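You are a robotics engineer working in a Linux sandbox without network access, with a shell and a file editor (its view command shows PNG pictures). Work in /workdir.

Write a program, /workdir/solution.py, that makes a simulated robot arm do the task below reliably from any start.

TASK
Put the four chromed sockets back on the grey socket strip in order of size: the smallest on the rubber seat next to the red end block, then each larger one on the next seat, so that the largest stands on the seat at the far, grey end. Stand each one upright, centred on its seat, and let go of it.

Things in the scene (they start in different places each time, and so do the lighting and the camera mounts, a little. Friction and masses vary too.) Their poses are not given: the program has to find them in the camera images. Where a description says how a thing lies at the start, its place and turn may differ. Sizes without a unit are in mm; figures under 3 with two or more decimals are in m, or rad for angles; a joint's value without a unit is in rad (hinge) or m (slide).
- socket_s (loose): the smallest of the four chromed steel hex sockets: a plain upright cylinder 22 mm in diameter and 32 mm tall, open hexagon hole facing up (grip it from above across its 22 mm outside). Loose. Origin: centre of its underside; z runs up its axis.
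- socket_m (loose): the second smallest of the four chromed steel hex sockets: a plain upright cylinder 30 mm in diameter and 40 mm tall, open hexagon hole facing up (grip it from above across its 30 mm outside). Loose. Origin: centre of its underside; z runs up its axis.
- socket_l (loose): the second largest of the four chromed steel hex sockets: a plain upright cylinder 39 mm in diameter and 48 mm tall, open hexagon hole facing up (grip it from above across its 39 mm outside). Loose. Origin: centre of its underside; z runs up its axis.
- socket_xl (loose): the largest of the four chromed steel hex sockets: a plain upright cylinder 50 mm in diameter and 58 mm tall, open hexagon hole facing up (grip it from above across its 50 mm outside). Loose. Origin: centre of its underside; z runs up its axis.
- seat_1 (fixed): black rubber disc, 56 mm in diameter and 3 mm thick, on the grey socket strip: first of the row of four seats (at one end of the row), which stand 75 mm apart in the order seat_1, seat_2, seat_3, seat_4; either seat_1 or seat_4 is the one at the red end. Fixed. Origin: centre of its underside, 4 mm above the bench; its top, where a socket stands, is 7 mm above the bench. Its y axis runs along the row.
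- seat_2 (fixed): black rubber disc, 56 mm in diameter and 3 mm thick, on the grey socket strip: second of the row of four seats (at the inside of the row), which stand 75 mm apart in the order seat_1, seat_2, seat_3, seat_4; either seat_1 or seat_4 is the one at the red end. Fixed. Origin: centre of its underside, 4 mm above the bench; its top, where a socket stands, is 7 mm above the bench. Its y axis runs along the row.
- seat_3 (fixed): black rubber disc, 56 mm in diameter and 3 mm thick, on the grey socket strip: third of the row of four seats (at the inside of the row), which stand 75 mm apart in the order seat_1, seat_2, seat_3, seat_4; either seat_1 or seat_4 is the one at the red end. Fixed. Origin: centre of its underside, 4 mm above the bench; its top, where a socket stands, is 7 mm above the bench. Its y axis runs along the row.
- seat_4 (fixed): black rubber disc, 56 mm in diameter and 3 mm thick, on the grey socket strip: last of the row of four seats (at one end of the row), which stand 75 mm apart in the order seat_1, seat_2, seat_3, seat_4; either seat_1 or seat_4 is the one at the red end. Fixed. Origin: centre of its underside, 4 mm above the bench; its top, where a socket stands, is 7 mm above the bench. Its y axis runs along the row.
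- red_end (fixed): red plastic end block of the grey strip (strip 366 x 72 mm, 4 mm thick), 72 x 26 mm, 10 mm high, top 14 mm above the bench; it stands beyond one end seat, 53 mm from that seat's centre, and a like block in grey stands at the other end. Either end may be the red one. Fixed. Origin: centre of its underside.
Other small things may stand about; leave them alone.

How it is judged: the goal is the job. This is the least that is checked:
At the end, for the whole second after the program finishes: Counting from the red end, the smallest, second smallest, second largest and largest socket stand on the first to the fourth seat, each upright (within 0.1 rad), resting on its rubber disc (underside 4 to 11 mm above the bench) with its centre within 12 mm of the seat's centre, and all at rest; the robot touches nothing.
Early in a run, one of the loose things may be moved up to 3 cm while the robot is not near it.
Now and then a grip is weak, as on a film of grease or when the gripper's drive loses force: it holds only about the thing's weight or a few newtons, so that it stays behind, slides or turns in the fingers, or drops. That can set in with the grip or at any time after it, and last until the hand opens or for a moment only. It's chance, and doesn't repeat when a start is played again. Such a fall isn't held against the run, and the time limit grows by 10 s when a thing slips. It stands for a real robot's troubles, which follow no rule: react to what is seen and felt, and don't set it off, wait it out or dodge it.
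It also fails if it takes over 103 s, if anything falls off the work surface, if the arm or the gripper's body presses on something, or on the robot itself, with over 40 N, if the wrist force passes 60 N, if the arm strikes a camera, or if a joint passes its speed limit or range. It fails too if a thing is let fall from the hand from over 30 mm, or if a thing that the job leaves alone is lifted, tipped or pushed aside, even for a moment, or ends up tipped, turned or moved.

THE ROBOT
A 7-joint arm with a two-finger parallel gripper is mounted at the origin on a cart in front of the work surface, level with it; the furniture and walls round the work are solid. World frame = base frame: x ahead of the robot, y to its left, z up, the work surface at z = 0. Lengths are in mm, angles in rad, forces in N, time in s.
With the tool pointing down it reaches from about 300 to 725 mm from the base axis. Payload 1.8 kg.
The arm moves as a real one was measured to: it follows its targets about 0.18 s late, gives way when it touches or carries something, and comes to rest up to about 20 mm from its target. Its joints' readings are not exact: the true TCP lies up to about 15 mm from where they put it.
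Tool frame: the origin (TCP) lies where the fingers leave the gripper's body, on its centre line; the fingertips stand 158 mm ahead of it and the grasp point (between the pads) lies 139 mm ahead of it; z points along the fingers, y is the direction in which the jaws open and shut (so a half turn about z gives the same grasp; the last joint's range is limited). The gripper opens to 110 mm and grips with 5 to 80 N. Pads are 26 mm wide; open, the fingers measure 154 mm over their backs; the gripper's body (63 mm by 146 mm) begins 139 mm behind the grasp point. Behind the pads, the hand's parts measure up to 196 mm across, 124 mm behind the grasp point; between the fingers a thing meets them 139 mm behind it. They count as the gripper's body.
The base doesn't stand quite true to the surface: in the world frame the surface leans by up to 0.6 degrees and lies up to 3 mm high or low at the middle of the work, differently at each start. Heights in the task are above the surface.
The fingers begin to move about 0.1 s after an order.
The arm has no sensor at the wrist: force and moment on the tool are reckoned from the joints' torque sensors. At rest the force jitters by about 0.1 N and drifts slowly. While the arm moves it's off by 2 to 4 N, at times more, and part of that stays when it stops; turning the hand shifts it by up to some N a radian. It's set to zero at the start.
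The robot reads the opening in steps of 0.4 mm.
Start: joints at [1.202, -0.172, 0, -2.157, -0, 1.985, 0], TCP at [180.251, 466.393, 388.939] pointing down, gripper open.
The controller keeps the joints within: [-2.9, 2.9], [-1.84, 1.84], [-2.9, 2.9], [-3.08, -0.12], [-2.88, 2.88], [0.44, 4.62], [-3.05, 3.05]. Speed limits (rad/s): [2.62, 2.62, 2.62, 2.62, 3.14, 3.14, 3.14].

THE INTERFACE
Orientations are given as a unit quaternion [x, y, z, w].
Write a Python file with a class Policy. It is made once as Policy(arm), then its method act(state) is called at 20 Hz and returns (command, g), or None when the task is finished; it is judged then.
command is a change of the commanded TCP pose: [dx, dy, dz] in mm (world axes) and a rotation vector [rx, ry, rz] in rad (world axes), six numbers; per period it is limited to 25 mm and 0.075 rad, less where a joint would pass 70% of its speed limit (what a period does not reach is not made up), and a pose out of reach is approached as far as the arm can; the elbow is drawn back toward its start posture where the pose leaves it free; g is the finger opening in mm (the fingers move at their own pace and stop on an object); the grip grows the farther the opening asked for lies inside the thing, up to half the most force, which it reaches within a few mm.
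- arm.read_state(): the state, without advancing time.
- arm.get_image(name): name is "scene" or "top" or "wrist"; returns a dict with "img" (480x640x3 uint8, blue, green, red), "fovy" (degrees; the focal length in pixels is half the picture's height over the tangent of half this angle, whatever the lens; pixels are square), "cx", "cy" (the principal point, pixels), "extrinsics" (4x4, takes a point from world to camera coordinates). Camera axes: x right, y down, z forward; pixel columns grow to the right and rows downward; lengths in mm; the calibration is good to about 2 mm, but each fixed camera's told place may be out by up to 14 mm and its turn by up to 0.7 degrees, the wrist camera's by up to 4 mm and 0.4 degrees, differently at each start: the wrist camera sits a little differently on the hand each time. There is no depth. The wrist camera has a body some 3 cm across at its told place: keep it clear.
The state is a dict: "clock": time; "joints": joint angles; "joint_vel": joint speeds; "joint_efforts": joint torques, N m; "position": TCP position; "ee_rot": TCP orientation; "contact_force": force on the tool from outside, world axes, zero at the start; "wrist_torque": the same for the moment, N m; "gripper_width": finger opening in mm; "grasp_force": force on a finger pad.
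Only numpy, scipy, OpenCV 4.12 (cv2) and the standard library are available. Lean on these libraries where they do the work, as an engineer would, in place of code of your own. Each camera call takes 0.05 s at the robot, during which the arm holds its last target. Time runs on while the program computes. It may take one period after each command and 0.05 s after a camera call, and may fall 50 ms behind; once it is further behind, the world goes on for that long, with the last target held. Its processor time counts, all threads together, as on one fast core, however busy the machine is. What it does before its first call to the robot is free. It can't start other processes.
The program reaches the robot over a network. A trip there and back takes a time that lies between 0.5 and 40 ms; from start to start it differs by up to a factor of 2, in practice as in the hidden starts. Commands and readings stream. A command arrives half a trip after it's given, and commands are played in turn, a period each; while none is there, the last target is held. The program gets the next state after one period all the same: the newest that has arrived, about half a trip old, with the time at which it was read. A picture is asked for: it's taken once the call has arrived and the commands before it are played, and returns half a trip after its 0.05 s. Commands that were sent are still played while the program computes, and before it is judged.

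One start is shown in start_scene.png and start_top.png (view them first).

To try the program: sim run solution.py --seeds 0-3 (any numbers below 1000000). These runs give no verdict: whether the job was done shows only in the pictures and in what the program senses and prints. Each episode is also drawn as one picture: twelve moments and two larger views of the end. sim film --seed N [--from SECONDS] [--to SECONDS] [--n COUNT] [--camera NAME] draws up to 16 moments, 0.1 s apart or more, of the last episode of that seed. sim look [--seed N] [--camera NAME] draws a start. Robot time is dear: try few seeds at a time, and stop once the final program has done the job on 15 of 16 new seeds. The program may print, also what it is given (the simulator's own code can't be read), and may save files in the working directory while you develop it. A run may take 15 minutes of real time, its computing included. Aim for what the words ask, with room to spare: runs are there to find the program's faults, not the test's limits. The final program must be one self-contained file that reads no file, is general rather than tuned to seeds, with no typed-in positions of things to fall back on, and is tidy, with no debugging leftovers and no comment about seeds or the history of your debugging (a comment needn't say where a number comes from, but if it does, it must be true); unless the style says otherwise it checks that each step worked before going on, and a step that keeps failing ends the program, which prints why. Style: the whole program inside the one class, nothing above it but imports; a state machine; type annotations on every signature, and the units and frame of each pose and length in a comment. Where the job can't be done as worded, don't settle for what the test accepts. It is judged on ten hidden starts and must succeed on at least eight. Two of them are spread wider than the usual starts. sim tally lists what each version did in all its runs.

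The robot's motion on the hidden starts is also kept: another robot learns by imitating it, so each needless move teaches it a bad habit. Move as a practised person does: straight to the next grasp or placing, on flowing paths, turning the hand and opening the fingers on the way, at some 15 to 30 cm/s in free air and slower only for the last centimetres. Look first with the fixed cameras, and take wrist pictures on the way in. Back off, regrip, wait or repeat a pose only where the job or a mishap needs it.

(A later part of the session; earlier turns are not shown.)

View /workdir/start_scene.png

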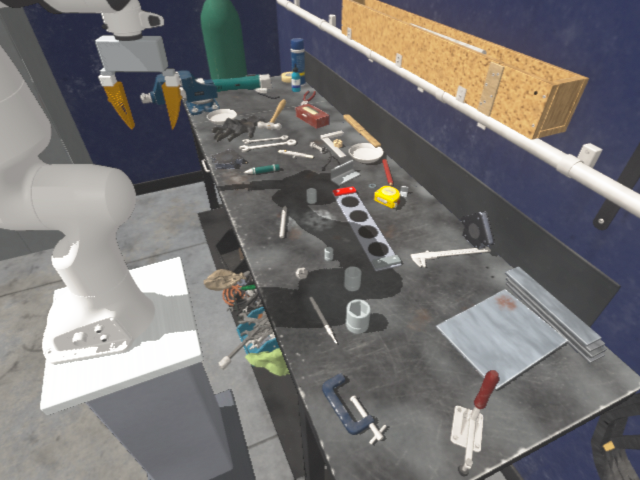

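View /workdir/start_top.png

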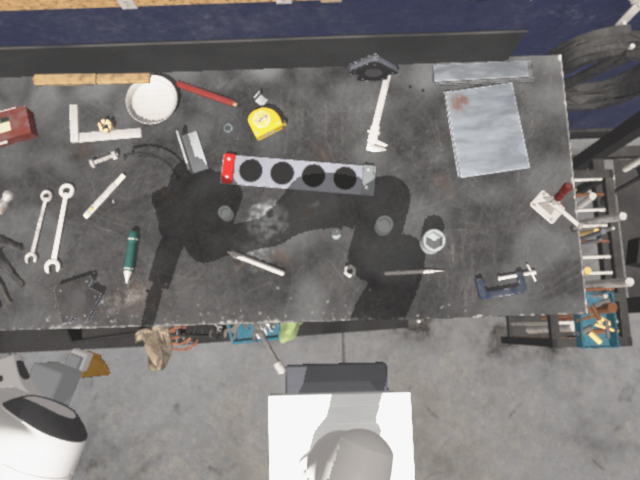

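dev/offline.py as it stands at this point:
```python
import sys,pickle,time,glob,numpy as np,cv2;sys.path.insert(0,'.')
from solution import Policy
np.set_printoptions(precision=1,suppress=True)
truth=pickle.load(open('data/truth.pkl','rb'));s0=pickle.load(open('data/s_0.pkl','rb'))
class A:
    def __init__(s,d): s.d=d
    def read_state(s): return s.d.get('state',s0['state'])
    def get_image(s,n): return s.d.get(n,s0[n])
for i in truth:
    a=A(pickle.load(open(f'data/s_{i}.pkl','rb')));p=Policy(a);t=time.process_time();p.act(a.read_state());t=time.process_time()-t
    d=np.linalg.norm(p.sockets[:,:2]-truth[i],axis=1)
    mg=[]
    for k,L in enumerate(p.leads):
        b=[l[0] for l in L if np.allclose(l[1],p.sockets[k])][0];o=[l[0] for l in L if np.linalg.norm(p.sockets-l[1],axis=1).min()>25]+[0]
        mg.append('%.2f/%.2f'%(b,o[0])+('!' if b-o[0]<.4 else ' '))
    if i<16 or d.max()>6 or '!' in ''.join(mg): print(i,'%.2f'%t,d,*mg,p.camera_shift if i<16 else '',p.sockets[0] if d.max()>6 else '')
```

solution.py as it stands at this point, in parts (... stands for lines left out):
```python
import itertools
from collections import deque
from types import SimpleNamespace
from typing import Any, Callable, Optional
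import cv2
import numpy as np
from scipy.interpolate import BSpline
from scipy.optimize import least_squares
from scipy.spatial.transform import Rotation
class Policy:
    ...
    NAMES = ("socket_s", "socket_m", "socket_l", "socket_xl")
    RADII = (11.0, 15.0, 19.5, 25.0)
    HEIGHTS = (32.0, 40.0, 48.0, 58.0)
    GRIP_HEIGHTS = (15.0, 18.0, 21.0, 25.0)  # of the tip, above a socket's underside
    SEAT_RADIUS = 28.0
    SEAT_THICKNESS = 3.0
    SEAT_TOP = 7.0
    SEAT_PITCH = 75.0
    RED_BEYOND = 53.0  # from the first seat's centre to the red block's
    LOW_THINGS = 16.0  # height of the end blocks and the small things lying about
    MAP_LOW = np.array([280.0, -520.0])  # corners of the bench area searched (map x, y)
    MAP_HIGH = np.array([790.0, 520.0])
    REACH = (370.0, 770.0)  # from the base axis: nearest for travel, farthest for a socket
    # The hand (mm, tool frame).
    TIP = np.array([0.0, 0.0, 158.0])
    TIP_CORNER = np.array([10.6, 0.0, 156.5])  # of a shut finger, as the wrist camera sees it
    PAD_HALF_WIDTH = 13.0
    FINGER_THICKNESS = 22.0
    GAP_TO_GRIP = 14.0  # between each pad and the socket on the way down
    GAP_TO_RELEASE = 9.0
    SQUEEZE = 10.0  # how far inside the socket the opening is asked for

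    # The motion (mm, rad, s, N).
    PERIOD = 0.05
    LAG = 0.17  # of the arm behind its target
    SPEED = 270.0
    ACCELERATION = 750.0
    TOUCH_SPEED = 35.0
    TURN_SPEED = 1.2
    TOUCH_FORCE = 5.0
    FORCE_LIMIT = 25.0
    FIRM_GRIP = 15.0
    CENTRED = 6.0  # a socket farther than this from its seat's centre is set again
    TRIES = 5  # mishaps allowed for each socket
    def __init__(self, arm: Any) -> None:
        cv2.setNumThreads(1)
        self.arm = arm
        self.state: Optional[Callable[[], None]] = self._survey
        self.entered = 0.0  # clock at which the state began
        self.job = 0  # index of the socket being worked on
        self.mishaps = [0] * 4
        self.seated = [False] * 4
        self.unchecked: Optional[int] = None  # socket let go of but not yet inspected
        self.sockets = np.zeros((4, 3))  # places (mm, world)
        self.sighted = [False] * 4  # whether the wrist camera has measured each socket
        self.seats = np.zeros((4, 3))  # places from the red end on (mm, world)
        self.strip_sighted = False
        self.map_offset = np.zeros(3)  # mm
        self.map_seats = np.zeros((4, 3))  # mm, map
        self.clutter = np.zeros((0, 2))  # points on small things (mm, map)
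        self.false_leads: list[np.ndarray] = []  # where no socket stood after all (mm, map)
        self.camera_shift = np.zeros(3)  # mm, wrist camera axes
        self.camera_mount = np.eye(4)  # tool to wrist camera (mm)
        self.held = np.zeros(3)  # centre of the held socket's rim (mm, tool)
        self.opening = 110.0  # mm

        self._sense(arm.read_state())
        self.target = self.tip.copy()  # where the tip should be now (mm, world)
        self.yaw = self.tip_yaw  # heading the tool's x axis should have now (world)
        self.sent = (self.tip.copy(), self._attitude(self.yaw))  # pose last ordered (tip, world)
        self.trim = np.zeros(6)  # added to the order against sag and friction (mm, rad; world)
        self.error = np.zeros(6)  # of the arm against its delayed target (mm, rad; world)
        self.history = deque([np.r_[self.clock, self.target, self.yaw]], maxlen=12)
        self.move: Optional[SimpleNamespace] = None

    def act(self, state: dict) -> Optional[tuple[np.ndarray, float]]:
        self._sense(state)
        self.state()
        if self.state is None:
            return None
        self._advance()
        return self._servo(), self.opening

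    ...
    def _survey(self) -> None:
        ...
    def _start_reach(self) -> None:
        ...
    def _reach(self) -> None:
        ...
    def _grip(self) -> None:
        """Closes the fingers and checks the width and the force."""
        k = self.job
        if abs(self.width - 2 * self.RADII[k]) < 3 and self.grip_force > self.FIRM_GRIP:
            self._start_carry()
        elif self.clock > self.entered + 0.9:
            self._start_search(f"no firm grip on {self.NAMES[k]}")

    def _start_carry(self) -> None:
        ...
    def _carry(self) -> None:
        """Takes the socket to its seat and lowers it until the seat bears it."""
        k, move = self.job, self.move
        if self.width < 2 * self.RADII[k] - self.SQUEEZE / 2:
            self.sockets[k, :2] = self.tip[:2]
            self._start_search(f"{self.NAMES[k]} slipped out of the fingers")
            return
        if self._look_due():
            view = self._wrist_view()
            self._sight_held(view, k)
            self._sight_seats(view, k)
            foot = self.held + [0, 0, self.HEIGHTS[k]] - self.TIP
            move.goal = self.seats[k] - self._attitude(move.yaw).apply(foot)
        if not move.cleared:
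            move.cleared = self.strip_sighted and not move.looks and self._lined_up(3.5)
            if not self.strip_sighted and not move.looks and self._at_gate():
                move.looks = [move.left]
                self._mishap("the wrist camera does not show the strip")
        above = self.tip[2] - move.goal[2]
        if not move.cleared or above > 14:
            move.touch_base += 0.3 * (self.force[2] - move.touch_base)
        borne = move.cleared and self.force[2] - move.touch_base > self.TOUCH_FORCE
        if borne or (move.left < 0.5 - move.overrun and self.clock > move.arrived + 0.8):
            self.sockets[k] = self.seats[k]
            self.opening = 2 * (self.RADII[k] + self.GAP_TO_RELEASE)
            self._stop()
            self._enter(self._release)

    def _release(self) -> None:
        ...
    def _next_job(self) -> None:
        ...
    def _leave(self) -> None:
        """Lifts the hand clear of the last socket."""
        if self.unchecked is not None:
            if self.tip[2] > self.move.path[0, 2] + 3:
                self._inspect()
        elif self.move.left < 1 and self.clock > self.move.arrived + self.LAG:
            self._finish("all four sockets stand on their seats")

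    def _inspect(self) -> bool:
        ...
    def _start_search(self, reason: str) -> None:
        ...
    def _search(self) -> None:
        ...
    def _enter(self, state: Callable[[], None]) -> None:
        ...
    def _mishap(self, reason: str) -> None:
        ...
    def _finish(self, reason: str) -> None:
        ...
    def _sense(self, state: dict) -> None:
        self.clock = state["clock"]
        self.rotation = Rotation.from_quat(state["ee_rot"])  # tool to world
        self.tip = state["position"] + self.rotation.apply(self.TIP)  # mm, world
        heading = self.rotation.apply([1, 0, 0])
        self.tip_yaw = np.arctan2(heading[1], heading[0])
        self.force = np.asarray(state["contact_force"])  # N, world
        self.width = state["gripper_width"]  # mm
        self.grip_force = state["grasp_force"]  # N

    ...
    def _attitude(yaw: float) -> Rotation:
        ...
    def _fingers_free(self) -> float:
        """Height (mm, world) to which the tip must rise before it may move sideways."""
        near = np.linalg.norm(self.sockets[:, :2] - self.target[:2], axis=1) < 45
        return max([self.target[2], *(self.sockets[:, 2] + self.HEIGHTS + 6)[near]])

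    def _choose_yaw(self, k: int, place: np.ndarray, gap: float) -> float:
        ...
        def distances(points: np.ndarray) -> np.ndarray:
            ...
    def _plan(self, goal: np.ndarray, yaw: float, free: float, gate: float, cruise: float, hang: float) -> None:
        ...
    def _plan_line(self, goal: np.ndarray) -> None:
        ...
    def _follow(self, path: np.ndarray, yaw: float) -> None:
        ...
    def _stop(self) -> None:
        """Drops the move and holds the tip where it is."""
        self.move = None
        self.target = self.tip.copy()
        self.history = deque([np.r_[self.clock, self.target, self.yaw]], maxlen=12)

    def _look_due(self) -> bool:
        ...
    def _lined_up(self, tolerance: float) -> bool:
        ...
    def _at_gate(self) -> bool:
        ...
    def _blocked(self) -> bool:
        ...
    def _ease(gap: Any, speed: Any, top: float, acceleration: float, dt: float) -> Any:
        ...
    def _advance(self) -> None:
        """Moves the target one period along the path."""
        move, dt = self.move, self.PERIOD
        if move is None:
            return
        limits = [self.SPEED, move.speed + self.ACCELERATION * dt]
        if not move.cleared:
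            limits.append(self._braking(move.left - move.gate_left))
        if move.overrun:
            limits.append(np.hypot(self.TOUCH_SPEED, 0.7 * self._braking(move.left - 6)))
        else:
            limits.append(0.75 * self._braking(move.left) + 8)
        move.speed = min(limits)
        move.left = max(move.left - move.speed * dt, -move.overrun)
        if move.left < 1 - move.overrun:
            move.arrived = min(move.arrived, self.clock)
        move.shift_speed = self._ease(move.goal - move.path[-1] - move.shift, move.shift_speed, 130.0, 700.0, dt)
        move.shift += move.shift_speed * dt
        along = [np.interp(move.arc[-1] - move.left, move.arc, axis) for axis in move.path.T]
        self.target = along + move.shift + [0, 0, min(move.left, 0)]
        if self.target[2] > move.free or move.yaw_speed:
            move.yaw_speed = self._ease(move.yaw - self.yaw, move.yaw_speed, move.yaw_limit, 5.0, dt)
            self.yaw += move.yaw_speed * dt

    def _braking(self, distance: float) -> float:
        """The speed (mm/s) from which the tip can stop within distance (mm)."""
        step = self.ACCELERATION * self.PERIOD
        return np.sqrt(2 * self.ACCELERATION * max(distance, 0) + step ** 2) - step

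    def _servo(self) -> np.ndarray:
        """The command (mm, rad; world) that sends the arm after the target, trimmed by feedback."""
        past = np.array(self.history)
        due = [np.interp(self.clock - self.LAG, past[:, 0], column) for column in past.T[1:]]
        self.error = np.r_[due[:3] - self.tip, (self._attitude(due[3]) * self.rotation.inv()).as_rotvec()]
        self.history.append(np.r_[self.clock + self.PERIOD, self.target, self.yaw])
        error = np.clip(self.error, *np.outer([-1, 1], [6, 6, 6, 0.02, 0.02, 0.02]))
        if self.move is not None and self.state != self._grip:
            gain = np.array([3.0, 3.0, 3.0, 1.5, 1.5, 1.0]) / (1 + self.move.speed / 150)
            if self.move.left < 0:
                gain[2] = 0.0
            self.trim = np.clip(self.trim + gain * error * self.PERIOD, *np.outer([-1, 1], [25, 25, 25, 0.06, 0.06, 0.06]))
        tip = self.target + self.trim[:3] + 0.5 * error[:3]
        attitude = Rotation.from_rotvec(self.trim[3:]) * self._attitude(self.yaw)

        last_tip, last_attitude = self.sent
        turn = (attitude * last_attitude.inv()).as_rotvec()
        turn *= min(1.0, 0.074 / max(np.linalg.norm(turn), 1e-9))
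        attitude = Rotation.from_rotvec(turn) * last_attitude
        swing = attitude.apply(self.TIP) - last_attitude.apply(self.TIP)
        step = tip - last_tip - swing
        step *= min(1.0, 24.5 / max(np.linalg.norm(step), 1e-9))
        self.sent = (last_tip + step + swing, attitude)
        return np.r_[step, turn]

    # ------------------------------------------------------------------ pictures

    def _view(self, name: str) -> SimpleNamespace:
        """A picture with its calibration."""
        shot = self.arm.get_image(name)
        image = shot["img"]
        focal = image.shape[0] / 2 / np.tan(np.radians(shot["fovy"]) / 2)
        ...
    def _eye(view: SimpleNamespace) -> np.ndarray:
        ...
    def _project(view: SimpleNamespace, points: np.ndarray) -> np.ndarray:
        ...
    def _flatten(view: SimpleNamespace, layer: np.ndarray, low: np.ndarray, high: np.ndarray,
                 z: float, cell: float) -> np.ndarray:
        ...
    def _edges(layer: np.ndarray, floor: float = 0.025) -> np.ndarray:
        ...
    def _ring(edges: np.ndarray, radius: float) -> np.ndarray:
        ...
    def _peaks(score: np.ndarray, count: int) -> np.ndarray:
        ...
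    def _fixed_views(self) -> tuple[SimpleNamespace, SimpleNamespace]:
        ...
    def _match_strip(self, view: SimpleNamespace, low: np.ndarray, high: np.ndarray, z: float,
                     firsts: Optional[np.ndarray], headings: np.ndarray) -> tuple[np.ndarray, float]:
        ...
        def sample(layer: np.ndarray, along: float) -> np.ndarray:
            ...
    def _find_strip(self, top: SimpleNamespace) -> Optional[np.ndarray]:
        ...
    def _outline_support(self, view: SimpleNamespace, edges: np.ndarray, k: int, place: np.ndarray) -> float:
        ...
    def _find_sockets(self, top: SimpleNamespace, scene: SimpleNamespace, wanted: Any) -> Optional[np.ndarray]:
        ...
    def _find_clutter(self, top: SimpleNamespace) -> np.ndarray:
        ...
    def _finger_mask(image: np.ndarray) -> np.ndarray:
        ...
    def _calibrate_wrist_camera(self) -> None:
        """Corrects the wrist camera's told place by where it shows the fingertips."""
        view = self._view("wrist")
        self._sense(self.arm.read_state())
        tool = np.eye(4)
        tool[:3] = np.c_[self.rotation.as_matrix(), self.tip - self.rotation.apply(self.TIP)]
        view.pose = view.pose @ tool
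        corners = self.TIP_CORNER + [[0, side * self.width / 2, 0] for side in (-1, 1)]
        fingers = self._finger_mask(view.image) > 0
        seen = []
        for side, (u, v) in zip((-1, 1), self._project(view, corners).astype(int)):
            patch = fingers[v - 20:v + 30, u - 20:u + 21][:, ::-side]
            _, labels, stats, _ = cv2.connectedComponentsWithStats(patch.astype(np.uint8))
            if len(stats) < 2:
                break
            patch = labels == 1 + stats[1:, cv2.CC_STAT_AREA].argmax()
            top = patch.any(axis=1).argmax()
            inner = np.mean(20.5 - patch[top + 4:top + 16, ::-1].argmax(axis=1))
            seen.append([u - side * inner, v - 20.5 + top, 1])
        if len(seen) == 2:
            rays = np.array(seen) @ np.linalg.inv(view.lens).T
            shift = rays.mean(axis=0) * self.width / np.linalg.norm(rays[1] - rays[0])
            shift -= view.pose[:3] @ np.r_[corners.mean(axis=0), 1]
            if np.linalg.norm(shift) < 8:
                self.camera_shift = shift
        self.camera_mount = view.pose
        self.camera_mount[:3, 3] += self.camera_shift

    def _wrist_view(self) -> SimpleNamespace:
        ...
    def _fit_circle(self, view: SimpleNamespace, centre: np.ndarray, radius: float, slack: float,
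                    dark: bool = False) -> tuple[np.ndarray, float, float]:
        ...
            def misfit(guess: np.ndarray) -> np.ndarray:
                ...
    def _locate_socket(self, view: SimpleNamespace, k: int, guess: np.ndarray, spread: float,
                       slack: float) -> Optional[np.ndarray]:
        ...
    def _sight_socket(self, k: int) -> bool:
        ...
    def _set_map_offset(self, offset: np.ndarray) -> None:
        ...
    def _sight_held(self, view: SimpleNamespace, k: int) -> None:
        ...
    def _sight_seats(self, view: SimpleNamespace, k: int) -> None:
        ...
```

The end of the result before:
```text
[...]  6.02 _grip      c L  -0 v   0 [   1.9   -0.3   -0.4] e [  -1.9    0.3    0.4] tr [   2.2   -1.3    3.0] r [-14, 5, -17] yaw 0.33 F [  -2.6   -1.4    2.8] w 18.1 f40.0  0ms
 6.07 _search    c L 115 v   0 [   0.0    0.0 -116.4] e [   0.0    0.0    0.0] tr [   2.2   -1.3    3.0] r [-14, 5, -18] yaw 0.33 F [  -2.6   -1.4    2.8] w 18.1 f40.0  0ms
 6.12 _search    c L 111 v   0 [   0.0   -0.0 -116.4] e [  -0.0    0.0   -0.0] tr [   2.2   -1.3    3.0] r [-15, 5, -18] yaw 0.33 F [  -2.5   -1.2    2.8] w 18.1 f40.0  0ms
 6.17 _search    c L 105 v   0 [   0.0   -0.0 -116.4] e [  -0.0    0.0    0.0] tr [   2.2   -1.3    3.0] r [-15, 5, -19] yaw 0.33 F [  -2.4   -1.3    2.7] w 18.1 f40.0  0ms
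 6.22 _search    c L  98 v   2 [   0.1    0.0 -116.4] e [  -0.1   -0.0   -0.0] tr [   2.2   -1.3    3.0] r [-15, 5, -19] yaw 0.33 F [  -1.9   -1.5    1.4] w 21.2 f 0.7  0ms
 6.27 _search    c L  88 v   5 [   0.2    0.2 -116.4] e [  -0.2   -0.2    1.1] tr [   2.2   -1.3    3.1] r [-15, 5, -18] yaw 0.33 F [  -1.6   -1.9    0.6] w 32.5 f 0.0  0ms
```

```bash
cd /workdir; cat > dev/kin.py <<'E'
import numpy as np,pickle
from scipy.spatial.transform import Rotation as R
A=[0,0,0,82.5,-82.5,0,88];D=[333,0,316,0,384,0,0];AL=np.array([0,-1,1,1,-1,1,1])*np.pi/2
def fk(q,tool=None):
    T=np.eye(4);o=[];z=[]
    for a,d,al,t in zip(A,D,AL,q):
        c,s,ca,sa=np.cos(t),np.sin(t),np.cos(al),np.sin(al)
        T=T@np.array([[c,-s,0,a],[s*ca,c*ca,-sa,-d*sa],[s*sa,c*sa,ca,d*ca],[0,0,0,1]]);o.append(T[:3,3]);z.append(T[:3,2])
    if tool is not None:T=T@tool
    o=np.array(o);z=np.array(z)
    return T,np.vstack([np.cross(z,T[:3,3]-o).T,z.T])
if __name__=='__main__':
    np.set_printoptions(precision=3,suppress=True)
    log=pickle.load(open('data/sysid.pkl','rb'))[0]
    for st,*_ in log[::80]:
        T=np.eye(4);T[:3,:3]=R.from_quat(st['ee_rot']).as_matrix();T[:3,3]=st['position']
        X=np.linalg.inv(fk(st['joints'])[0])@T;print(X[:3,3],R.from_matrix(X[:3,:3]).as_rotvec(),st['joints'])
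E
python3 dev/kin.py
```

```text
[  0.   -0.  190.5] [ 0.  0. -0.] [ 1.202 -0.162  0.    -2.156  0.     1.985 -0.   ]
[ -0.   -0.  190.5] [ 0. -0.  0.] [ 0.608 -0.013 -0.144 -2.369 -0.022  2.335  0.171]
[  0.   -0.  190.5] [ 0. -0. -0.] [ 0.463 -0.014 -0.055 -2.359 -0.02   2.338  0.157]
[ -0.   -0.  190.5] [ 0. -0.  0.] [ 0.079  0.305 -0.084 -1.921  0.017  2.238  0.045]
[  0.   -0.  190.5] [ 0. -0.  0.] [-0.425  0.243 -0.167 -2.002  0.045  2.234  0.003]
```

```bash
cd /workdir; cat > dev/idn.py <<'E'
import sys;sys.path.insert(0,'dev')
from kin import *
from scipy.optimize import least_squares
np.set_printoptions(precision=3,suppress=True,linewidth=200)
TOOL=np.eye(4);TOOL[2,3]=190.5+158
att=lambda y:R.from_euler('xz',[np.pi,y])
def series():
    log=pickle.load(open('data/sysid.pkl','rb'))[0]
    yield [(st,p+[0,0,-158],att(y)) for st,p,y,g in log]
    for s in (1,2):
        L=pickle.load(open(f'data/r_{s}.pkl','rb'))['log'][1:480]
        yield [(l['st'],l['target']+l['trim'][:3]+.5*np.clip(l['err'][:3],-6,6),R.from_rotvec(l['trim'][3:])*att(l['yaw'])) for l in L]
Q0=np.array([1.202,-0.172,0,-2.157,0,1.985,0])
out=[]
for S in series():
    t=np.array([s[0]['clock'] for s in S]);q=np.array([s[0]['joints'] for s in S]);qd=np.array([s[0]['joint_vel'] for s in S]);qc=[]
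    for st,p,r in S:
        x=st['joints'].copy()
        for _ in range(5):
            T,J=fk(x,TOOL);x+=np.linalg.pinv(J)@np.r_[p-T[:3,3],(r*R.from_matrix(T[:3,:3]).inv()).as_rotvec()]
        qc.append(x)
    # time at which each command is given: one period before the next state
    tc=np.r_[t[1:]-.05,t[-1]];tc=np.where(np.r_[np.diff(t),.05]>.07,tc,t)
    out.append((t,q,qd,np.array(qc),tc))
pickle.dump(out,open('data/idn.pkl','wb'))
for n,(t,q,qd,qc,tc) in enumerate(out):
    qdd=np.gradient(qd,t,axis=0)
    for j in range(7):
        best=None
        for d in (0.05,.075,.1,.125):
            e=np.interp(t-d,tc,qc[:,j])-q[:,j];m=abs(qd[:,j])>.015
            X=np.c_[qd[:,j],qdd[:,j],np.sign(qd[:,j]),np.ones(len(t))][m];c=np.linalg.lstsq(X,e[m],rcond=None)[0];r=np.std(X@c-e[m])
            if best is None or r<best[0]:best=(r,d,c,m.sum())
        print(n,j+1,'rms %.1f mrad d=%.3f'%(best[0]*1e3,best[1]),'b %.3f m %.4f fric %.1f bias %.1f'%(best[2][0],best[2][1],best[2][2]*1e3,best[2][3]*1e3),best[3])
E
python3 dev/idn.py
```

```text
0 1 rms 5.3 mrad d=0.125 b 0.110 m 0.0128 fric 5.1 bias 11.8 288
0 2 rms 7.0 mrad d=0.125 b 0.219 m 0.0172 fric 14.0 bias -24.8 98
0 3 rms 4.3 mrad d=0.075 b 0.119 m 0.0083 fric 4.8 bias -12.7 245
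0 4 rms 8.1 mrad d=0.125 b 0.207 m 0.0128 fric 15.9 bias -2.4 112
0 5 rms 3.6 mrad d=0.050 b 0.303 m 0.0051 fric 12.9 bias 3.0 66
0 6 rms 4.5 mrad d=0.125 b 0.151 m 0.0122 fric 25.8 bias -15.7 60
0 7 rms 9.0 mrad d=0.125 b 0.120 m 0.0034 fric 24.0 bias 2.3 150
1 1 rms 12.9 mrad d=0.100 b 0.095 m 0.0268 fric -5.2 bias 5.2 184
1 2 rms 10.3 mrad d=0.125 b 0.172 m 0.0186 fric 11.9 bias -14.1 145
1 3 rms 10.8 mrad d=0.125 b -0.015 m -0.0110 fric 23.0 bias -33.1 181
1 4 rms 11.9 mrad d=0.125 b 0.208 m 0.0141 fric -2.2 bias -11.6 105
1 5 rms 6.2 mrad d=0.125 b 0.114 m -0.0006 fric 23.6 bias 1.3 86
1 6 rms 7.2 mrad d=0.125 b 0.136 m 0.0098 fric 18.2 bias 7.5 122
1 7 rms 9.5 mrad d=0.125 b 0.076 m 0.0023 fric 28.8 bias -1.5 72
2 1 rms 14.9 mrad d=0.075 b 0.126 m 0.0387 fric -6.8 bias 6.8 190
2 2 rms 12.0 mrad d=0.125 b 0.178 m 0.0189 fric 7.3 bias -11.6 287
2 3 rms 16.0 mrad d=0.075 b 0.069 m -0.0100 fric 22.8 bias -35.0 188
2 4 rms 11.8 mrad d=0.125 b 0.228 m 0.0114 fric -2.9 bias -11.7 197
2 5 rms 13.7 mrad d=0.050 b 0.256 m 0.0020 fric 14.0 bias 6.7 131
2 6 rms 6.4 mrad d=0.125 b 0.129 m 0.0092 fric 19.3 bias 3.6 221
2 7 rms 17.0 mrad d=0.125 b 0.126 m -0.0048 fric 13.3 bias 3.4 78
```

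```bash
cd /workdir; cat > dev/idn2.py <<'E'
import sys;sys.path.insert(0,'dev')
exec(open('dev/idn.py').read().split('out=[]')[0])
SS=list(series())
def cmds(S,k):
    x=Q0.copy();qc=[]
    for st,p,r in S:
        for it in range(3):
            T,J=fk(x,TOOL);P=np.linalg.pinv(J);x=x+P@np.r_[p-T[:3,3],(r*R.from_matrix(T[:3,:3]).inv()).as_rotvec()]+(it==0)*k*(np.eye(7)-P@J)@(Q0-x)
        qc.append(x)
    return np.array(qc)
best=None
for k in (0.005,.01,.02,.05,.1,.2,.5):
    e=[np.std((cmds(S,k)[:-5,2]-np.array([s[0]['joints'][2] for s in S])[5:])) for S in SS];print(k,np.array(e))
    if best is None or sum(e)<best[0]:best=(sum(e),k)
k=best[1];dt=.005;D=[]
for S in SS:
    t=np.array([s[0]['clock'] for s in S]);q=np.array([s[0]['joints'] for s in S]);qc=cmds(S,k)
    tc=np.r_[t[1:]-.05,t[-1]];tc=np.maximum(tc,t)
    tt=np.c_[tc,tc+.0499].ravel();qq=np.stack([np.vstack([Q0,qc[:-1]]),qc],1).reshape(-1,7)
    D.append((t,q,tt,qq))
def sim(P,j):  # P (n,5): d,m,b,f,bias
    res=[]
    for t,q,tt,qq in D:
        g=np.arange(t[0],t[-1],dt);U=np.array([np.interp(g-d,tt,qq[:,j]) for d in P[:,0]]).T
        x=np.full(len(P),q[0,j]);v=0*x;X=np.empty_like(U);m,b,f,bi=P[:,1:].T
        for i,u in enumerate(U):
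            v=(v+dt*(u-x-bi)/m);v=np.sign(v)*np.maximum(abs(v)-dt*f/m,0)/(1+dt*b/m);x=x+v*dt;X[i]=x
        res.append(np.array([np.interp(t,g,c) for c in X.T])-q[:,j])
    return np.hstack(res)
out=[]
for j in range(7):
    h=np.array([.003,.0005,.003,.0005,.0005])
    def jac(p): r=sim(np.vstack([p,p+np.diag(h)]),j);return ((r[1:]-r[0])/h[:,None]).T
    s=least_squares(lambda p:sim(p[None],j)[0],[.04,.01,.15,.012,0],jac,bounds=([0,.0005,0,0,-.05],[.15,.1,.5,.06,.05]),x_scale=h,max_nfev=25,loss='soft_l1',f_scale=.003)
    print(j+1,'d m b f bias (x1000)',s.x*1000,'rms',np.std(s.fun)*1000);out.append(s.x)
pickle.dump((k,np.array(out)),open('data/model.pkl','wb'))
E
time python3 dev/idn2.py
```

```text
0.005 [0.197 0.208 0.218]
0.01 [0.188 0.197 0.194]
0.02 [0.179 0.198 0.189]
0.05 [0.171 0.209 0.202]
0.1 [0.169 0.216 0.215]
0.2 [0.168 0.22  0.225]
0.5 [0.167 0.222 0.23 ]
1 d m b f bias (x1000) [22.251 88.323 86.733 38.586 50.   ] rms 205.77960964072577
2 d m b f bias (x1000) [ 44.045  24.203 169.162  29.011 -15.299] rms 35.24388564171587
3 d m b f bias (x1000) [ 31.644   1.593 263.122  42.676 -49.961] rms 222.37247051900133
4 d m b f bias (x1000) [109.905   6.865 163.258  17.735  -2.094] rms 12.60276071690047
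5 d m b f bias (x1000) [  0.      0.5   500.     60.     30.285] rms 115.7625220058528
6 d m b f bias (x1000) [ 45.72   13.108 139.924  24.686  -6.328] rms 14.585040215481126
7 d m b f bias (x1000) [ 61.392   9.745   6.684  54.65  -15.832] rms 81.04598935862909

real	0m37.189s
user	0m37.711s
sys	0m0.084s
```

```bash
cd /workdir; sed -i 's/@(Q0-x)/@((Q0-x)*[0,0,1,0,0,0,0])/; s/(0.005,.01,.02,.05,.1,.2,.5)/(.02,.05,.07,.1,.14,.2,.5)/' dev/idn2.py; time python3 dev/idn2.py
```

```text
0.02 [0.031 0.065 0.094]
0.05 [0.015 0.026 0.021]
0.07 [0.022 0.055 0.056]
0.1 [0.031 0.08  0.089]
0.14 [0.038 0.099 0.113]
0.2 [0.044 0.113 0.131]
0.5 [0.053 0.132 0.155]
1 d m b f bias (x1000) [  0.      0.5   153.067  15.414 -19.824] rms 20.933090459827252
2 d m b f bias (x1000) [103.438  10.017 139.002  15.514 -16.008] rms 8.31744702805837
3 d m b f bias (x1000) [ 10.549  31.749 368.1     0.     33.624] rms 14.954765211757552
4 d m b f bias (x1000) [105.017   7.772 165.681  17.516  -3.883] rms 11.41911554091261
5 d m b f bias (x1000) [ 20.731  18.19  159.952  20.939  -0.037] rms 7.253717693358141
6 d m b f bias (x1000) [ 51.942  12.602 124.015  30.955  -1.54 ] rms 7.86213041026997
7 d m b f bias (x1000) [  0.048  16.838 195.915  24.263   2.698] rms 5.76866358191608

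real	0m36.394s
user	0m36.793s
sys	0m0.101s
```

```bash
cd /workdir; cat > dev/idn3.py <<'E'
src=open('dev/idn2.py').read()
exec(src.split('out=[]\nfor j')[0].replace('(.02,.05,.07,.1,.14,.2,.5)','(.04,.045,.05,.055)'))
DD=D
for n,d in enumerate(DD):
  D=[d]
  for j in range(7):
    h=np.array([.003,.0005,.003,.0005,.0005])
    def jac(p): r=sim(np.vstack([p,p+np.diag(h)]),j);return ((r[1:]-r[0])/h[:,None]).T
    s=least_squares(lambda p:sim(p[None],j)[0],[.04,.01,.15,.012,0],jac,bounds=([0,.0005,0,0,-.05],[.15,.1,.5,.06,.05]),x_scale=h,max_nfev=25,loss='soft_l1',f_scale=.003)
    print(n,j+1,'d m b f bias (x1000)',(s.x*1000).round(1),'rms %.1f'%(np.std(s.fun)*1000))
t,q,tt,qq=DD[1];L=SS[1]
for i in range(55,135,2): print('%.2f'%t[i],((qq[2*i+1]-q[i])*1000).round(0)[[1,3,5]],L[i][0]['joint_vel'][[1,3,5]],L[i][0]['joint_efforts'][[1,3,5]])
E
time python3 dev/idn3.py
```

```text
0.04 [0.011 0.008 0.017]
0.045 [0.013 0.017 0.013]
0.05 [0.015 0.026 0.021]
0.055 [0.017 0.034 0.031]
0 1 d m b f bias (x1000) [  0.   17.3 122.5  23.1  -4. ] rms 3.7
0 2 d m b f bias (x1000) [ 68.9  17.1 191.3  21.2 -19.8] rms 6.1
0 3 d m b f bias (x1000) [126.    6.4  58.9  11.7  11.9] rms 5.9
0 4 d m b f bias (x1000) [ 72.9   9.2 185.7  22.4   0.5] rms 5.8
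0 5 d m b f bias (x1000) [  0.   13.8 214.6  14.4   3.7] rms 1.5
0 6 d m b f bias (x1000) [112.    4.5 129.7  23.4 -12.6] rms 3.0
0 7 d m b f bias (x1000) [ 20.8  13.5 179.5  20.9  -0.1] rms 5.3
1 1 d m b f bias (x1000) [  0.    0.5 146.9  10.9 -13.1] rms 7.7
1 2 d m b f bias (x1000) [ 85.2  11.4 142.1  22.5 -17. ] rms 6.5
1 3 d m b f bias (x1000) [  0.    0.5 258.6   5.6  12.3] rms 4.6
1 4 d m b f bias (x1000) [ 19.9  23.3 221.4  23.2  -7.8] rms 11.2
1 5 d m b f bias (x1000) [ 40.1   1.  177.1  16.8   5.3] rms 1.4
1 6 d m b f bias (x1000) [ 84.4   9.1 116.6  24.9   4.9] rms 3.1
1 7 d m b f bias (x1000) [ 33.6   1.  147.8  20.   -2.2] rms 5.0
2 1 d m b f bias (x1000) [  0.   22.6 104.7  43.4  27.3] rms 10.6
2 2 d m b f bias (x1000) [147.7   7.4 121.8   3.7 -13.3] rms 8.3
2 3 d m b f bias (x1000) [  0.2   2.5  13.1  39.7 -24.8] rms 10.6
2 4 d m b f bias (x1000) [ 66.    2.8 238.3   0.1  -9.7] rms 8.5
2 5 d m b f bias (x1000) [  0.    0.5 211.   20.4   2.1] rms 4.8
2 6 d m b f bias (x1000) [ 98.8   7.4 103.6  23.    2.5] rms 4.5
2 7 d m b f bias (x1000) [ 33.2   0.5 114.2  34.7  -9.4] rms 7.6
3.52 [-3.  2. 14.] [ 0.207 -0.     0.104] [-28.403  22.596   3.517]
3.62 [ 9.  0. 34.] [ 0.028 -0.    -0.001] [-29.09   23.383   3.617]
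3.73 [27. -5. 55.] [-0.001  0.018  0.002] [-27.992  22.771   3.813]
3.83 [ 38. -11.  68.] [0.028 0.001 0.082] [-26.887  22.349   4.106]
3.92 [ 44. -18.  76.] [ 0.091 -0.     0.118] [-25.637  20.159   3.519]
4.03 [ 33. -23.  69.] [ 0.144 -0.022  0.177] [-26.645  20.654   3.843]
4.12 [ 13. -23.  50.] [ 0.152 -0.044  0.163] [-28.425  20.53    3.738]
4.22 [-10. -17.  27.] [ 0.106 -0.035  0.102] [-29.672  20.927   3.832]
4.33 [-23. -12.  15.] [ 0.029 -0.006 -0.001] [-30.193  21.335   3.927]
4.42 [-28. -12.  12.] [-0.003 -0.001  0.003] [-31.274  22.297   3.912]
4.53 [-30. -12.  10.] [-0.013 -0.     0.001] [-31.837  22.678   3.928]
4.62 [-29. -13.  11.] [-0.03  -0.     0.002] [-31.521  22.385   3.697]
4.72 [-26. -15.  12.] [-0.031  0.001  0.   ] [-31.43   22.324   3.719]
4.83 [-23. -16.  14.] [-0.011  0.003 -0.005] [-30.76   21.32    3.394]
4.92 [-23. -16.  14.] [ 0.  0. -0.] [-30.848  21.209   3.432]
5.03 [-23. -16.  14.] [-0.003 -0.001  0.004] [-30.849  20.998   3.368]
5.12 [-23. -16.  14.] [ 0.002  0.    -0.001] [-30.77   20.856   3.334]
5.22 [-23. -16.  14.] [ 0.002  0.002 -0.001] [-30.746  20.735   3.292]
5.33 [-23. -16.  14.] [-0.002  0.001  0.001] [-30.781  20.746   3.275]
5.42 [-23. -16.  14.] [-0.001 -0.002 -0.   ] [-30.78   20.681   3.267]
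5.53 [-15.  -9.  15.] [ 0.001  0.001 -0.003] [-30.806  20.707   3.26 ]
5.62 [-48.  -4. -22.] [-0.002  0.     0.001] [-29.812  20.804   3.519]
5.72 [-101.    8.  -86.] [-0.011  0.001 -0.   ] [-32.16   22.215   3.11 ]
5.83 [-152.   21. -155.] [-0.116  0.033 -0.064] [-35.067  24.173   2.314]
5.92 [-174.   26. -183.] [-0.311  0.158 -0.505] [-36.284  25.649   2.581]
6.03 [-166.   19. -167.] [-0.486  0.202 -0.676] [-33.734  24.005   2.226]
6.12 [-137.   12. -134.] [-0.547  0.167 -0.642] [-30.382  24.22    2.35 ]
6.22 [-100.    7. -101.] [-0.497  0.099 -0.515] [-27.217  24.183   2.273]
6.33 [-64.   3. -71.] [-0.381  0.047 -0.371] [-25.505  24.838   2.339]
6.51 [-1. -4. -8.] [-0.137  0.    -0.131] [-24.481  24.628   2.053]
6.69 [ 23. -31.  42.] [ 0.002  0.    -0.009] [-24.631  24.53    2.108]
6.87 [ 49. -55. 101.] [ 0.103 -0.073  0.02 ] [-23.656  22.982   3.497]
6.97 [ 84. -68. 161.] [ 0.128 -0.122  0.198] [-23.058  21.642   3.401]
7.14 [ 87. -47. 139.] [ 0.32  -0.247  0.559] [-24.203  23.046   3.49 ]
7.24 [ 96. -34. 141.] [ 0.323 -0.137  0.4  ] [-26.435  23.272   3.942]
7.34 [ 96. -24. 132.] [ 0.335 -0.125  0.468] [-25.631  21.264   3.458]
7.44 [ 84. -15. 111.] [ 0.358 -0.084  0.439] [-28.075  22.96    4.131]
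7.54 [61. -9. 84.] [ 0.344 -0.035  0.356] [-28.779  21.504   3.772]
7.64 [28. -6. 52.] [0.287 0.001 0.255] [-29.491  19.897   3.345]
7.74 [-2. -4. 25.] [0.178 0.001 0.144] [-30.256  20.163   3.285]

real	0m29.869s
user	0m30.372s
sys	0m0.079s
```

```bash
cd /workdir; python3 - <<'E'
s=open('solution.py').read()
a=s.index("    def _servo(self)");b=s.index("    # ------------------------------------------------------------------ pictures")
s=s[:a]+'''    def _jacobian(self) -> np.ndarray:
        """Maps joint speeds to the tip's velocity (mm/s) and the hand's spin (rad/s), world axes."""
        origin, frame, origins, axes = np.zeros(3), np.eye(3), [], []
        for (across, along, twist), angle in zip(self.LINKS, self.joints):
            origin = origin + across * frame[:, 0]
            frame = frame @ Rotation.from_euler("XZ", [twist * np.pi / 2, angle]).as_matrix()
            origin = origin + along * frame[:, 2]
            origins.append(origin)
            axes.append(frame[:, 2])
        return np.vstack([np.cross(axes, self.tip - np.array(origins)).T, np.transpose(axes)])

    def _track(self) -> None:
        """Runs a frictionless model of the arm's lag up to now, and notes the real arm's error."""
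        past = np.array(self.history)
        while self.model_clock < self.clock - 0.005:
            self.model_clock += 0.01
            due = np.array([np.interp(self.model_clock - self.DELAY, past[:, 0], column) for column in past.T[1:]])
            self.model_speed += 0.01 * (due - self.model - self.DAMPING * self.model_speed) / self.INERTIA
            self.model += 0.01 * self.model_speed
        self.error = np.r_[self.model[:3] - self.tip, (self._attitude(self.model[3]) * self.rotation.inv()).as_rotvec()]

    def _servo(self) -> np.ndarray:
        """The command (mm, rad; world) that sends the arm after the target.

        It leads each joint by its friction, and feedback trims away what error is left.
        """
        before = self.history[-1][1:]
        start = self.clock + self.pause
        self.history.extend([np.r_[start, before], np.r_[start + self.PERIOD, self.target, self.yaw]])
        velocity = np.r_[self.target - before[:3], 0, 0, self.yaw - before[3]] / self.PERIOD
        bound = np.repeat([8.0, 0.03], 3)
        error = np.clip(self.error, -bound, bound) * (self.move is not None and self.state != self._grip)
        if self.move is not None and self.move.left < 0:
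            error[2] = 0.0
        self.trim = np.clip(self.trim + self.KI * error * self.PERIOD, -3 * bound, 3 * bound)
        jacobian = self._jacobian()
        joint_speeds = np.linalg.pinv(jacobian) @ (velocity + self.KF * error)
        self.lead += self.SM * (jacobian @ (self.FRICTION * np.tanh(joint_speeds / self.V0)) - self.lead)
        offset = self.trim + self.lead + self.KP * error
        tip = self.target + offset[:3]
        attitude = Rotation.from_rotvec(offset[3:]) * self._attitude(self.yaw)

        last_tip, last_attitude = self.sent
        turn = (attitude * last_attitude.inv()).as_rotvec()
        turn *= min(1.0, 0.074 / max(np.linalg.norm(turn), 1e-9))
        attitude = Rotation.from_rotvec(turn) * last_attitude
        swing = attitude.apply(self.TIP) - last_attitude.apply(self.TIP)
        step = tip - last_tip - swing
        step *= min(1.0, 24.5 / max(np.linalg.norm(step), 1e-9))
        self.sent = (last_tip + step + swing, attitude)
        return np.r_[step, turn]

'''+s[b:]
s=s.replace('''    LAG = 0.17  # of the arm behind its target
''','''    LINKS = ((0, 333, 0), (0, 0, -1), (0, 316, 1), (82.5, 0, 1), (-82.5, 384, -1), (0, 0, 1), (88, 0, 1))
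    FRICTION = np.array([0.008, 0.014, 0.008, 0.015, 0.015, 0.022, 0.020])
    DELAY = 0.06
    DAMPING = 0.16
    INERTIA = 0.011
    KI = 1.2
    KP = 0.4
    KF = 2.0
    SM = 0.6
    V0 = 0.03
    BRAKING = 260.0
''')
s=s.replace('''        self.history = deque([np.r_[self.clock, self.target, self.yaw]], maxlen=12)
        self.move: Optional[SimpleNamespace] = None
''','''        self.lead = np.zeros(6)
        self._stop()
''')
s=s.replace('''        self.history = deque([np.r_[self.clock, self.target, self.yaw]], maxlen=12)
''','''        self.history = deque([np.r_[self.clock, self.target, self.yaw]], maxlen=12)
        self.model, self.model_speed, self.model_clock = np.r_[self.target, self.yaw], np.zeros(4), self.clock
''')
s=s.replace('''        self._sense(state)
        self.state()
        if self.state is None:
            return None
''','''        self._sense(state)
        self._track()
        self.state()
        if self.state is None:
            return None
        self.pause = self.arm.read_state()["clock"] - self.clock
''')
s=s.replace("self.move.arrived + self.LAG","self.move.arrived + 0.2")
s=s.replace('''        self.rotation = Rotation''','''        self.joints = state["joints"]
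        self.rotation = Rotation''')
s=s.replace("np.hypot(self.TOUCH_SPEED, 0.7 * self._braking(move.left - 6))","np.sqrt(self.TOUCH_SPEED ** 2 + 2 * self.BRAKING * max(move.left - 8, 0))")
s=s.replace("0.75 * self._braking(move.left) + 8","np.sqrt(2 * self.BRAKING * max(move.left - 2, 0)) + 20")
s=s.replace("if self.target[2] > move.free or move.yaw_speed:","if self.target[2] >= move.free or move.yaw_speed:")
s=s.replace("return max([self.target[2], *(self.sockets[:, 2] + self.HEIGHTS + 6)[near]])","return max([0.0, *(self.sockets[:, 2] + self.HEIGHTS + 6)[near]])")
s=s.replace("SQUEEZE = 10.0","SQUEEZE = 16.0")
s=s.replace("abs(self.width - 2 * self.RADII[k]) < 3 and","-7 < self.width - 2 * self.RADII[k] < 2 and")
s=s.replace("self.width < 2 * self.RADII[k] - self.SQUEEZE / 2","self.width < 2 * self.RADII[k] - 9")
s=s.replace('''        self._sense(self.arm.read_state())
        tool =''','''        tool =''')
open('solution.py','w').write(s)
E
cat > dev/fake.py <<'E'
# offline stand-in for the arm (identified joint model, no pictures) for tuning the motion
import sys;sys.path[:0]=['dev','.']
from kin import *
from solution import Policy
import io,contextlib
TOOL=np.eye(4);TOOL[2,3]=190.5
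Q0=np.array([1.202,-0.172,0,-2.157,0,1.985,0])
truth=pickle.load(open('data/truth.pkl','rb'));keys=list(truth)
class Arm:
    def __init__(s,rng):
        u=lambda a,w:np.array(a)*1e-3*rng.uniform(1-w,1+w,7)
        s.d=np.round(u([40,80,50,65,30,90,30],.3)/.005).astype(int);s.m=u([15,13,8,10,10,8,10],.35);s.b=u([130,165,130,190,190,118,150],.15);s.f=u([10,18,9,18,17,24,22],.35)
        s.bias=np.array([0,-15,0,-4,3,-3,0])*1e-3+rng.normal(0,.004,7);s.qc=Q0.copy();s.q=Q0+[0,.01,0,0,0,0,0];s.v=np.zeros(7);s.t=0;s.H=[Q0.copy()]*40;s.g=[110]*3;s.w=110;s.stop=0;s.load=0;s.trace=[]
    def run(s,n,q1=None):
        q0=s.qc
        for i in range(n):
            s.H.append(q0 if q1 is None else q0+(q1-q0)*(i+1)/n);u=np.array([s.H[-1-d][j] for j,d in enumerate(s.d)]);s.H.pop(0)
            v=s.v+.005*(u-s.q-s.bias+s.load*np.array([0,.008,0,-.008,0,-.006,0]))/s.m;s.v=np.sign(v)*np.maximum(abs(v)-.005*s.f/s.m,0)/(1+.005*s.b/s.m);s.q=s.q+s.v*.005;s.t+=.005
        if q1 is not None:s.qc=q1
    def step(s,c,g):
        T,_=fk(s.qc,TOOL);p=T[:3,3]+c[:3];r=R.from_rotvec(c[3:])*R.from_matrix(T[:3,:3]);x=s.qc.copy()
        for it in range(3):
            T,J=fk(x,TOOL);P=np.linalg.pinv(J);x=x+P@np.r_[p-T[:3,3],(r*R.from_matrix(T[:3,:3]).inv()).as_rotvec()]+(it==0)*.04*(np.eye(7)-P@J)@((Q0-x)*[0,0,1,0,0,0,0])
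        s.run(10,x);s.g=s.g[1:]+[g];s.w=max(s.w+np.clip(s.g[0]-s.w,-9,9),s.stop)
    def read_state(s):
        T,_=fk(s.q,TOOL)
        return dict(clock=s.t,joints=s.q.copy(),joint_vel=s.v.copy(),position=T[:3,3],ee_rot=R.from_matrix(T[:3,:3]).as_quat(),contact_force=np.zeros(3),gripper_width=s.w,grasp_force=40.*(s.w<=s.stop))
class P(Policy):
    def _survey(s):
        s.arm.run(80);s.sockets=np.c_[s.truth,np.zeros(4)];s.seats=np.c_[np.full(4,640.),np.arange(4)*75.-112,np.full(4,7.)];s._start_reach()
    def _wrist_view(s): s.arm.run(16)
    def _sight_socket(s,k): s._wrist_view();return True
    def _sight_held(s,v,k): pass
    def _sight_seats(s,v,k): s.strip_sighted=True
    def _inspect(s): s._wrist_view();s.unchecked=None;return True
def episode(seed,par={},verbose=False):
    a=Arm(np.random.default_rng(seed));p=P(a);p.truth=np.array(truth[keys[seed]]);G=[];PL=[];low=0;last=None;jerk=[];c0=np.zeros(6);gate=None
    for k,v in par.items():setattr(p,k,v)
    while a.t<60:
        st=a.read_state();nm=p.state.__name__;tip=st['position']+R.from_quat(st['ee_rot']).apply([0,0,158])
        a.stop=2*p.RADII[p.job]-4 if nm in('_grip','_carry') else 0;a.load=(nm=='_carry')*[.06,.13,.28,.55][p.job]/.55*(p.move is not None and p.move.left>0)
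        if nm in('_reach','_grip'):
            e=tip-p.move.goal
            if np.linalg.norm(e[:2])<30:
                low=min(low,e[2])
                if gate is None and e[2]<p.move.gate_left-6: gate=np.linalg.norm(e[:2])
        if nm=='_carry' and last=='_grip': G.append(np.r_[np.linalg.norm(e[:2]),e[2],low,gate]);low=0;gate=None
        if nm=='_carry' and p.move.cleared and tip[2]<p.move.goal[2]:
            st['contact_force']=np.array([0,0,10.]);PL.append(np.linalg.norm((tip-p.move.goal)[:2]))
        last=nm
        with contextlib.redirect_stdout(io.StringIO()): o=p.act(st)
        if verbose and p.move: print('%.2f'%a.t,nm,round(p.move.left),p.move.cleared,(tip-p.move.goal).round(1),p.error[:3].round(1),p.trim[:3].round(1),p.lead[:3].round(1))
        if o is None:break
        jerk.append(np.linalg.norm((o[0]-c0)[:3]));c0=o[0];a.step(*o)
    return a.t,np.array(G),np.array(PL),np.mean(jerk)
def ev(par,n=8):
    r=[episode(s,par) for s in range(n)];G=np.vstack([x[1] for x in r]);PL=np.hstack([x[2] for x in r])
    return '%s T %.1f grip xy %.1f/%.1f z %.1f+-%.1f low %.1f gate %.1f/%.1f place %.1f/%.1f jerk %.2f'%(par,np.mean([x[0] for x in r]),G[:,0].mean(),G[:,0].max(),G[:,1].mean(),G[:,1].std(),G[:,2].min(),G[:,3].mean(),G[:,3].max(),PL.mean(),PL.max(),np.mean([x[3] for x in r]))
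if __name__=='__main__':
    from multiprocessing import Pool
    for l in Pool(4).imap(ev,eval(sys.argv[1])):print(l)
E
export OMP_NUM_THREADS=1; time python3 dev/fake.py "[{},dict(FRICTION=0),dict(KP=0),dict(KP=.8),dict(KP=1.3),dict(KI=.5),dict(KI=2.2),dict(KF=0),dict(KF=5),dict(V0=.015),dict(V0=.06),dict(SM=1),dict(SM=.35),dict(BRAKING=180),dict(DELAY=.09),dict(DELAY=.04)]"
```

```text
{} T 29.8 grip xy 3.1/8.3 z 2.2+-2.4 low -1.8 gate 5.2/14.4 place 3.6/6.6 jerk 1.97
{'FRICTION': 0} T 33.0 grip xy 2.9/10.0 z 4.1+-4.2 low -1.4 gate 7.4/16.4 place 4.2/8.2 jerk 1.20
{'KP': 0} T 31.6 grip xy 3.2/11.9 z 2.2+-2.3 low -3.1 gate 5.3/17.8 place 4.3/8.9 jerk 1.74
{'KP': 0.8} T 28.5 grip xy 2.9/7.8 z 1.8+-1.9 low -1.6 gate 4.5/10.5 place 3.7/7.5 jerk 2.34
{'KP': 1.3} T 27.9 grip xy 4.0/12.5 z 1.1+-2.1 low -5.1 gate 4.7/15.3 place 3.5/8.1 jerk 3.11
{'KI': 0.5} T 39.6 grip xy 4.2/8.6 z 4.5+-3.0 low -0.2 gate 6.6/13.4 place 3.8/5.7 jerk 1.58
{'KI': 2.2} T 28.6 grip xy 3.0/6.7 z 0.6+-2.5 low -5.4 gate 4.3/14.4 place 4.1/6.5 jerk 2.09
{'KF': 0} T 32.5 grip xy 3.7/14.6 z 4.2+-4.1 low -1.5 gate 5.4/14.9 place 4.7/10.0 jerk 1.75
{'KF': 5} T 28.3 grip xy 3.1/8.0 z 0.7+-2.0 low -3.8 gate 5.2/13.4 place 3.1/6.6 jerk 2.24
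{'V0': 0.015} T 28.9 grip xy 3.0/8.4 z 1.1+-2.0 low -2.8 gate 5.0/14.5 place 3.7/5.9 jerk 2.33
{'V0': 0.06} T 31.4 grip xy 3.1/8.4 z 3.2+-2.5 low -0.3 gate 5.5/14.4 place 3.5/6.0 jerk 1.67
{'SM': 1} T 30.1 grip xy 3.0/8.9 z 2.7+-2.1 low -1.2 gate 4.8/13.5 place 3.2/6.2 jerk 2.66
{'SM': 0.35} T 29.9 grip xy 3.2/8.4 z 1.7+-2.3 low -3.3 gate 5.4/16.5 place 4.0/7.0 jerk 1.63
{'BRAKING': 180} T 31.0 grip xy 3.0/8.3 z 2.5+-2.0 low -1.3 gate 4.7/13.4 place 4.0/6.4 jerk 1.82
{'DELAY': 0.09} T 31.3 grip xy 3.8/10.5 z 3.4+-1.7 low 0.0 gate 5.2/12.5 place 3.9/6.4 jerk 1.93
{'DELAY': 0.04} T 29.4 grip xy 3.0/7.1 z 1.5+-2.8 low -4.6 gate 5.4/15.7 place 4.0/7.7 jerk 2.00

real	0m32.488s
user	1m59.058s
sys	0m0.205s
```

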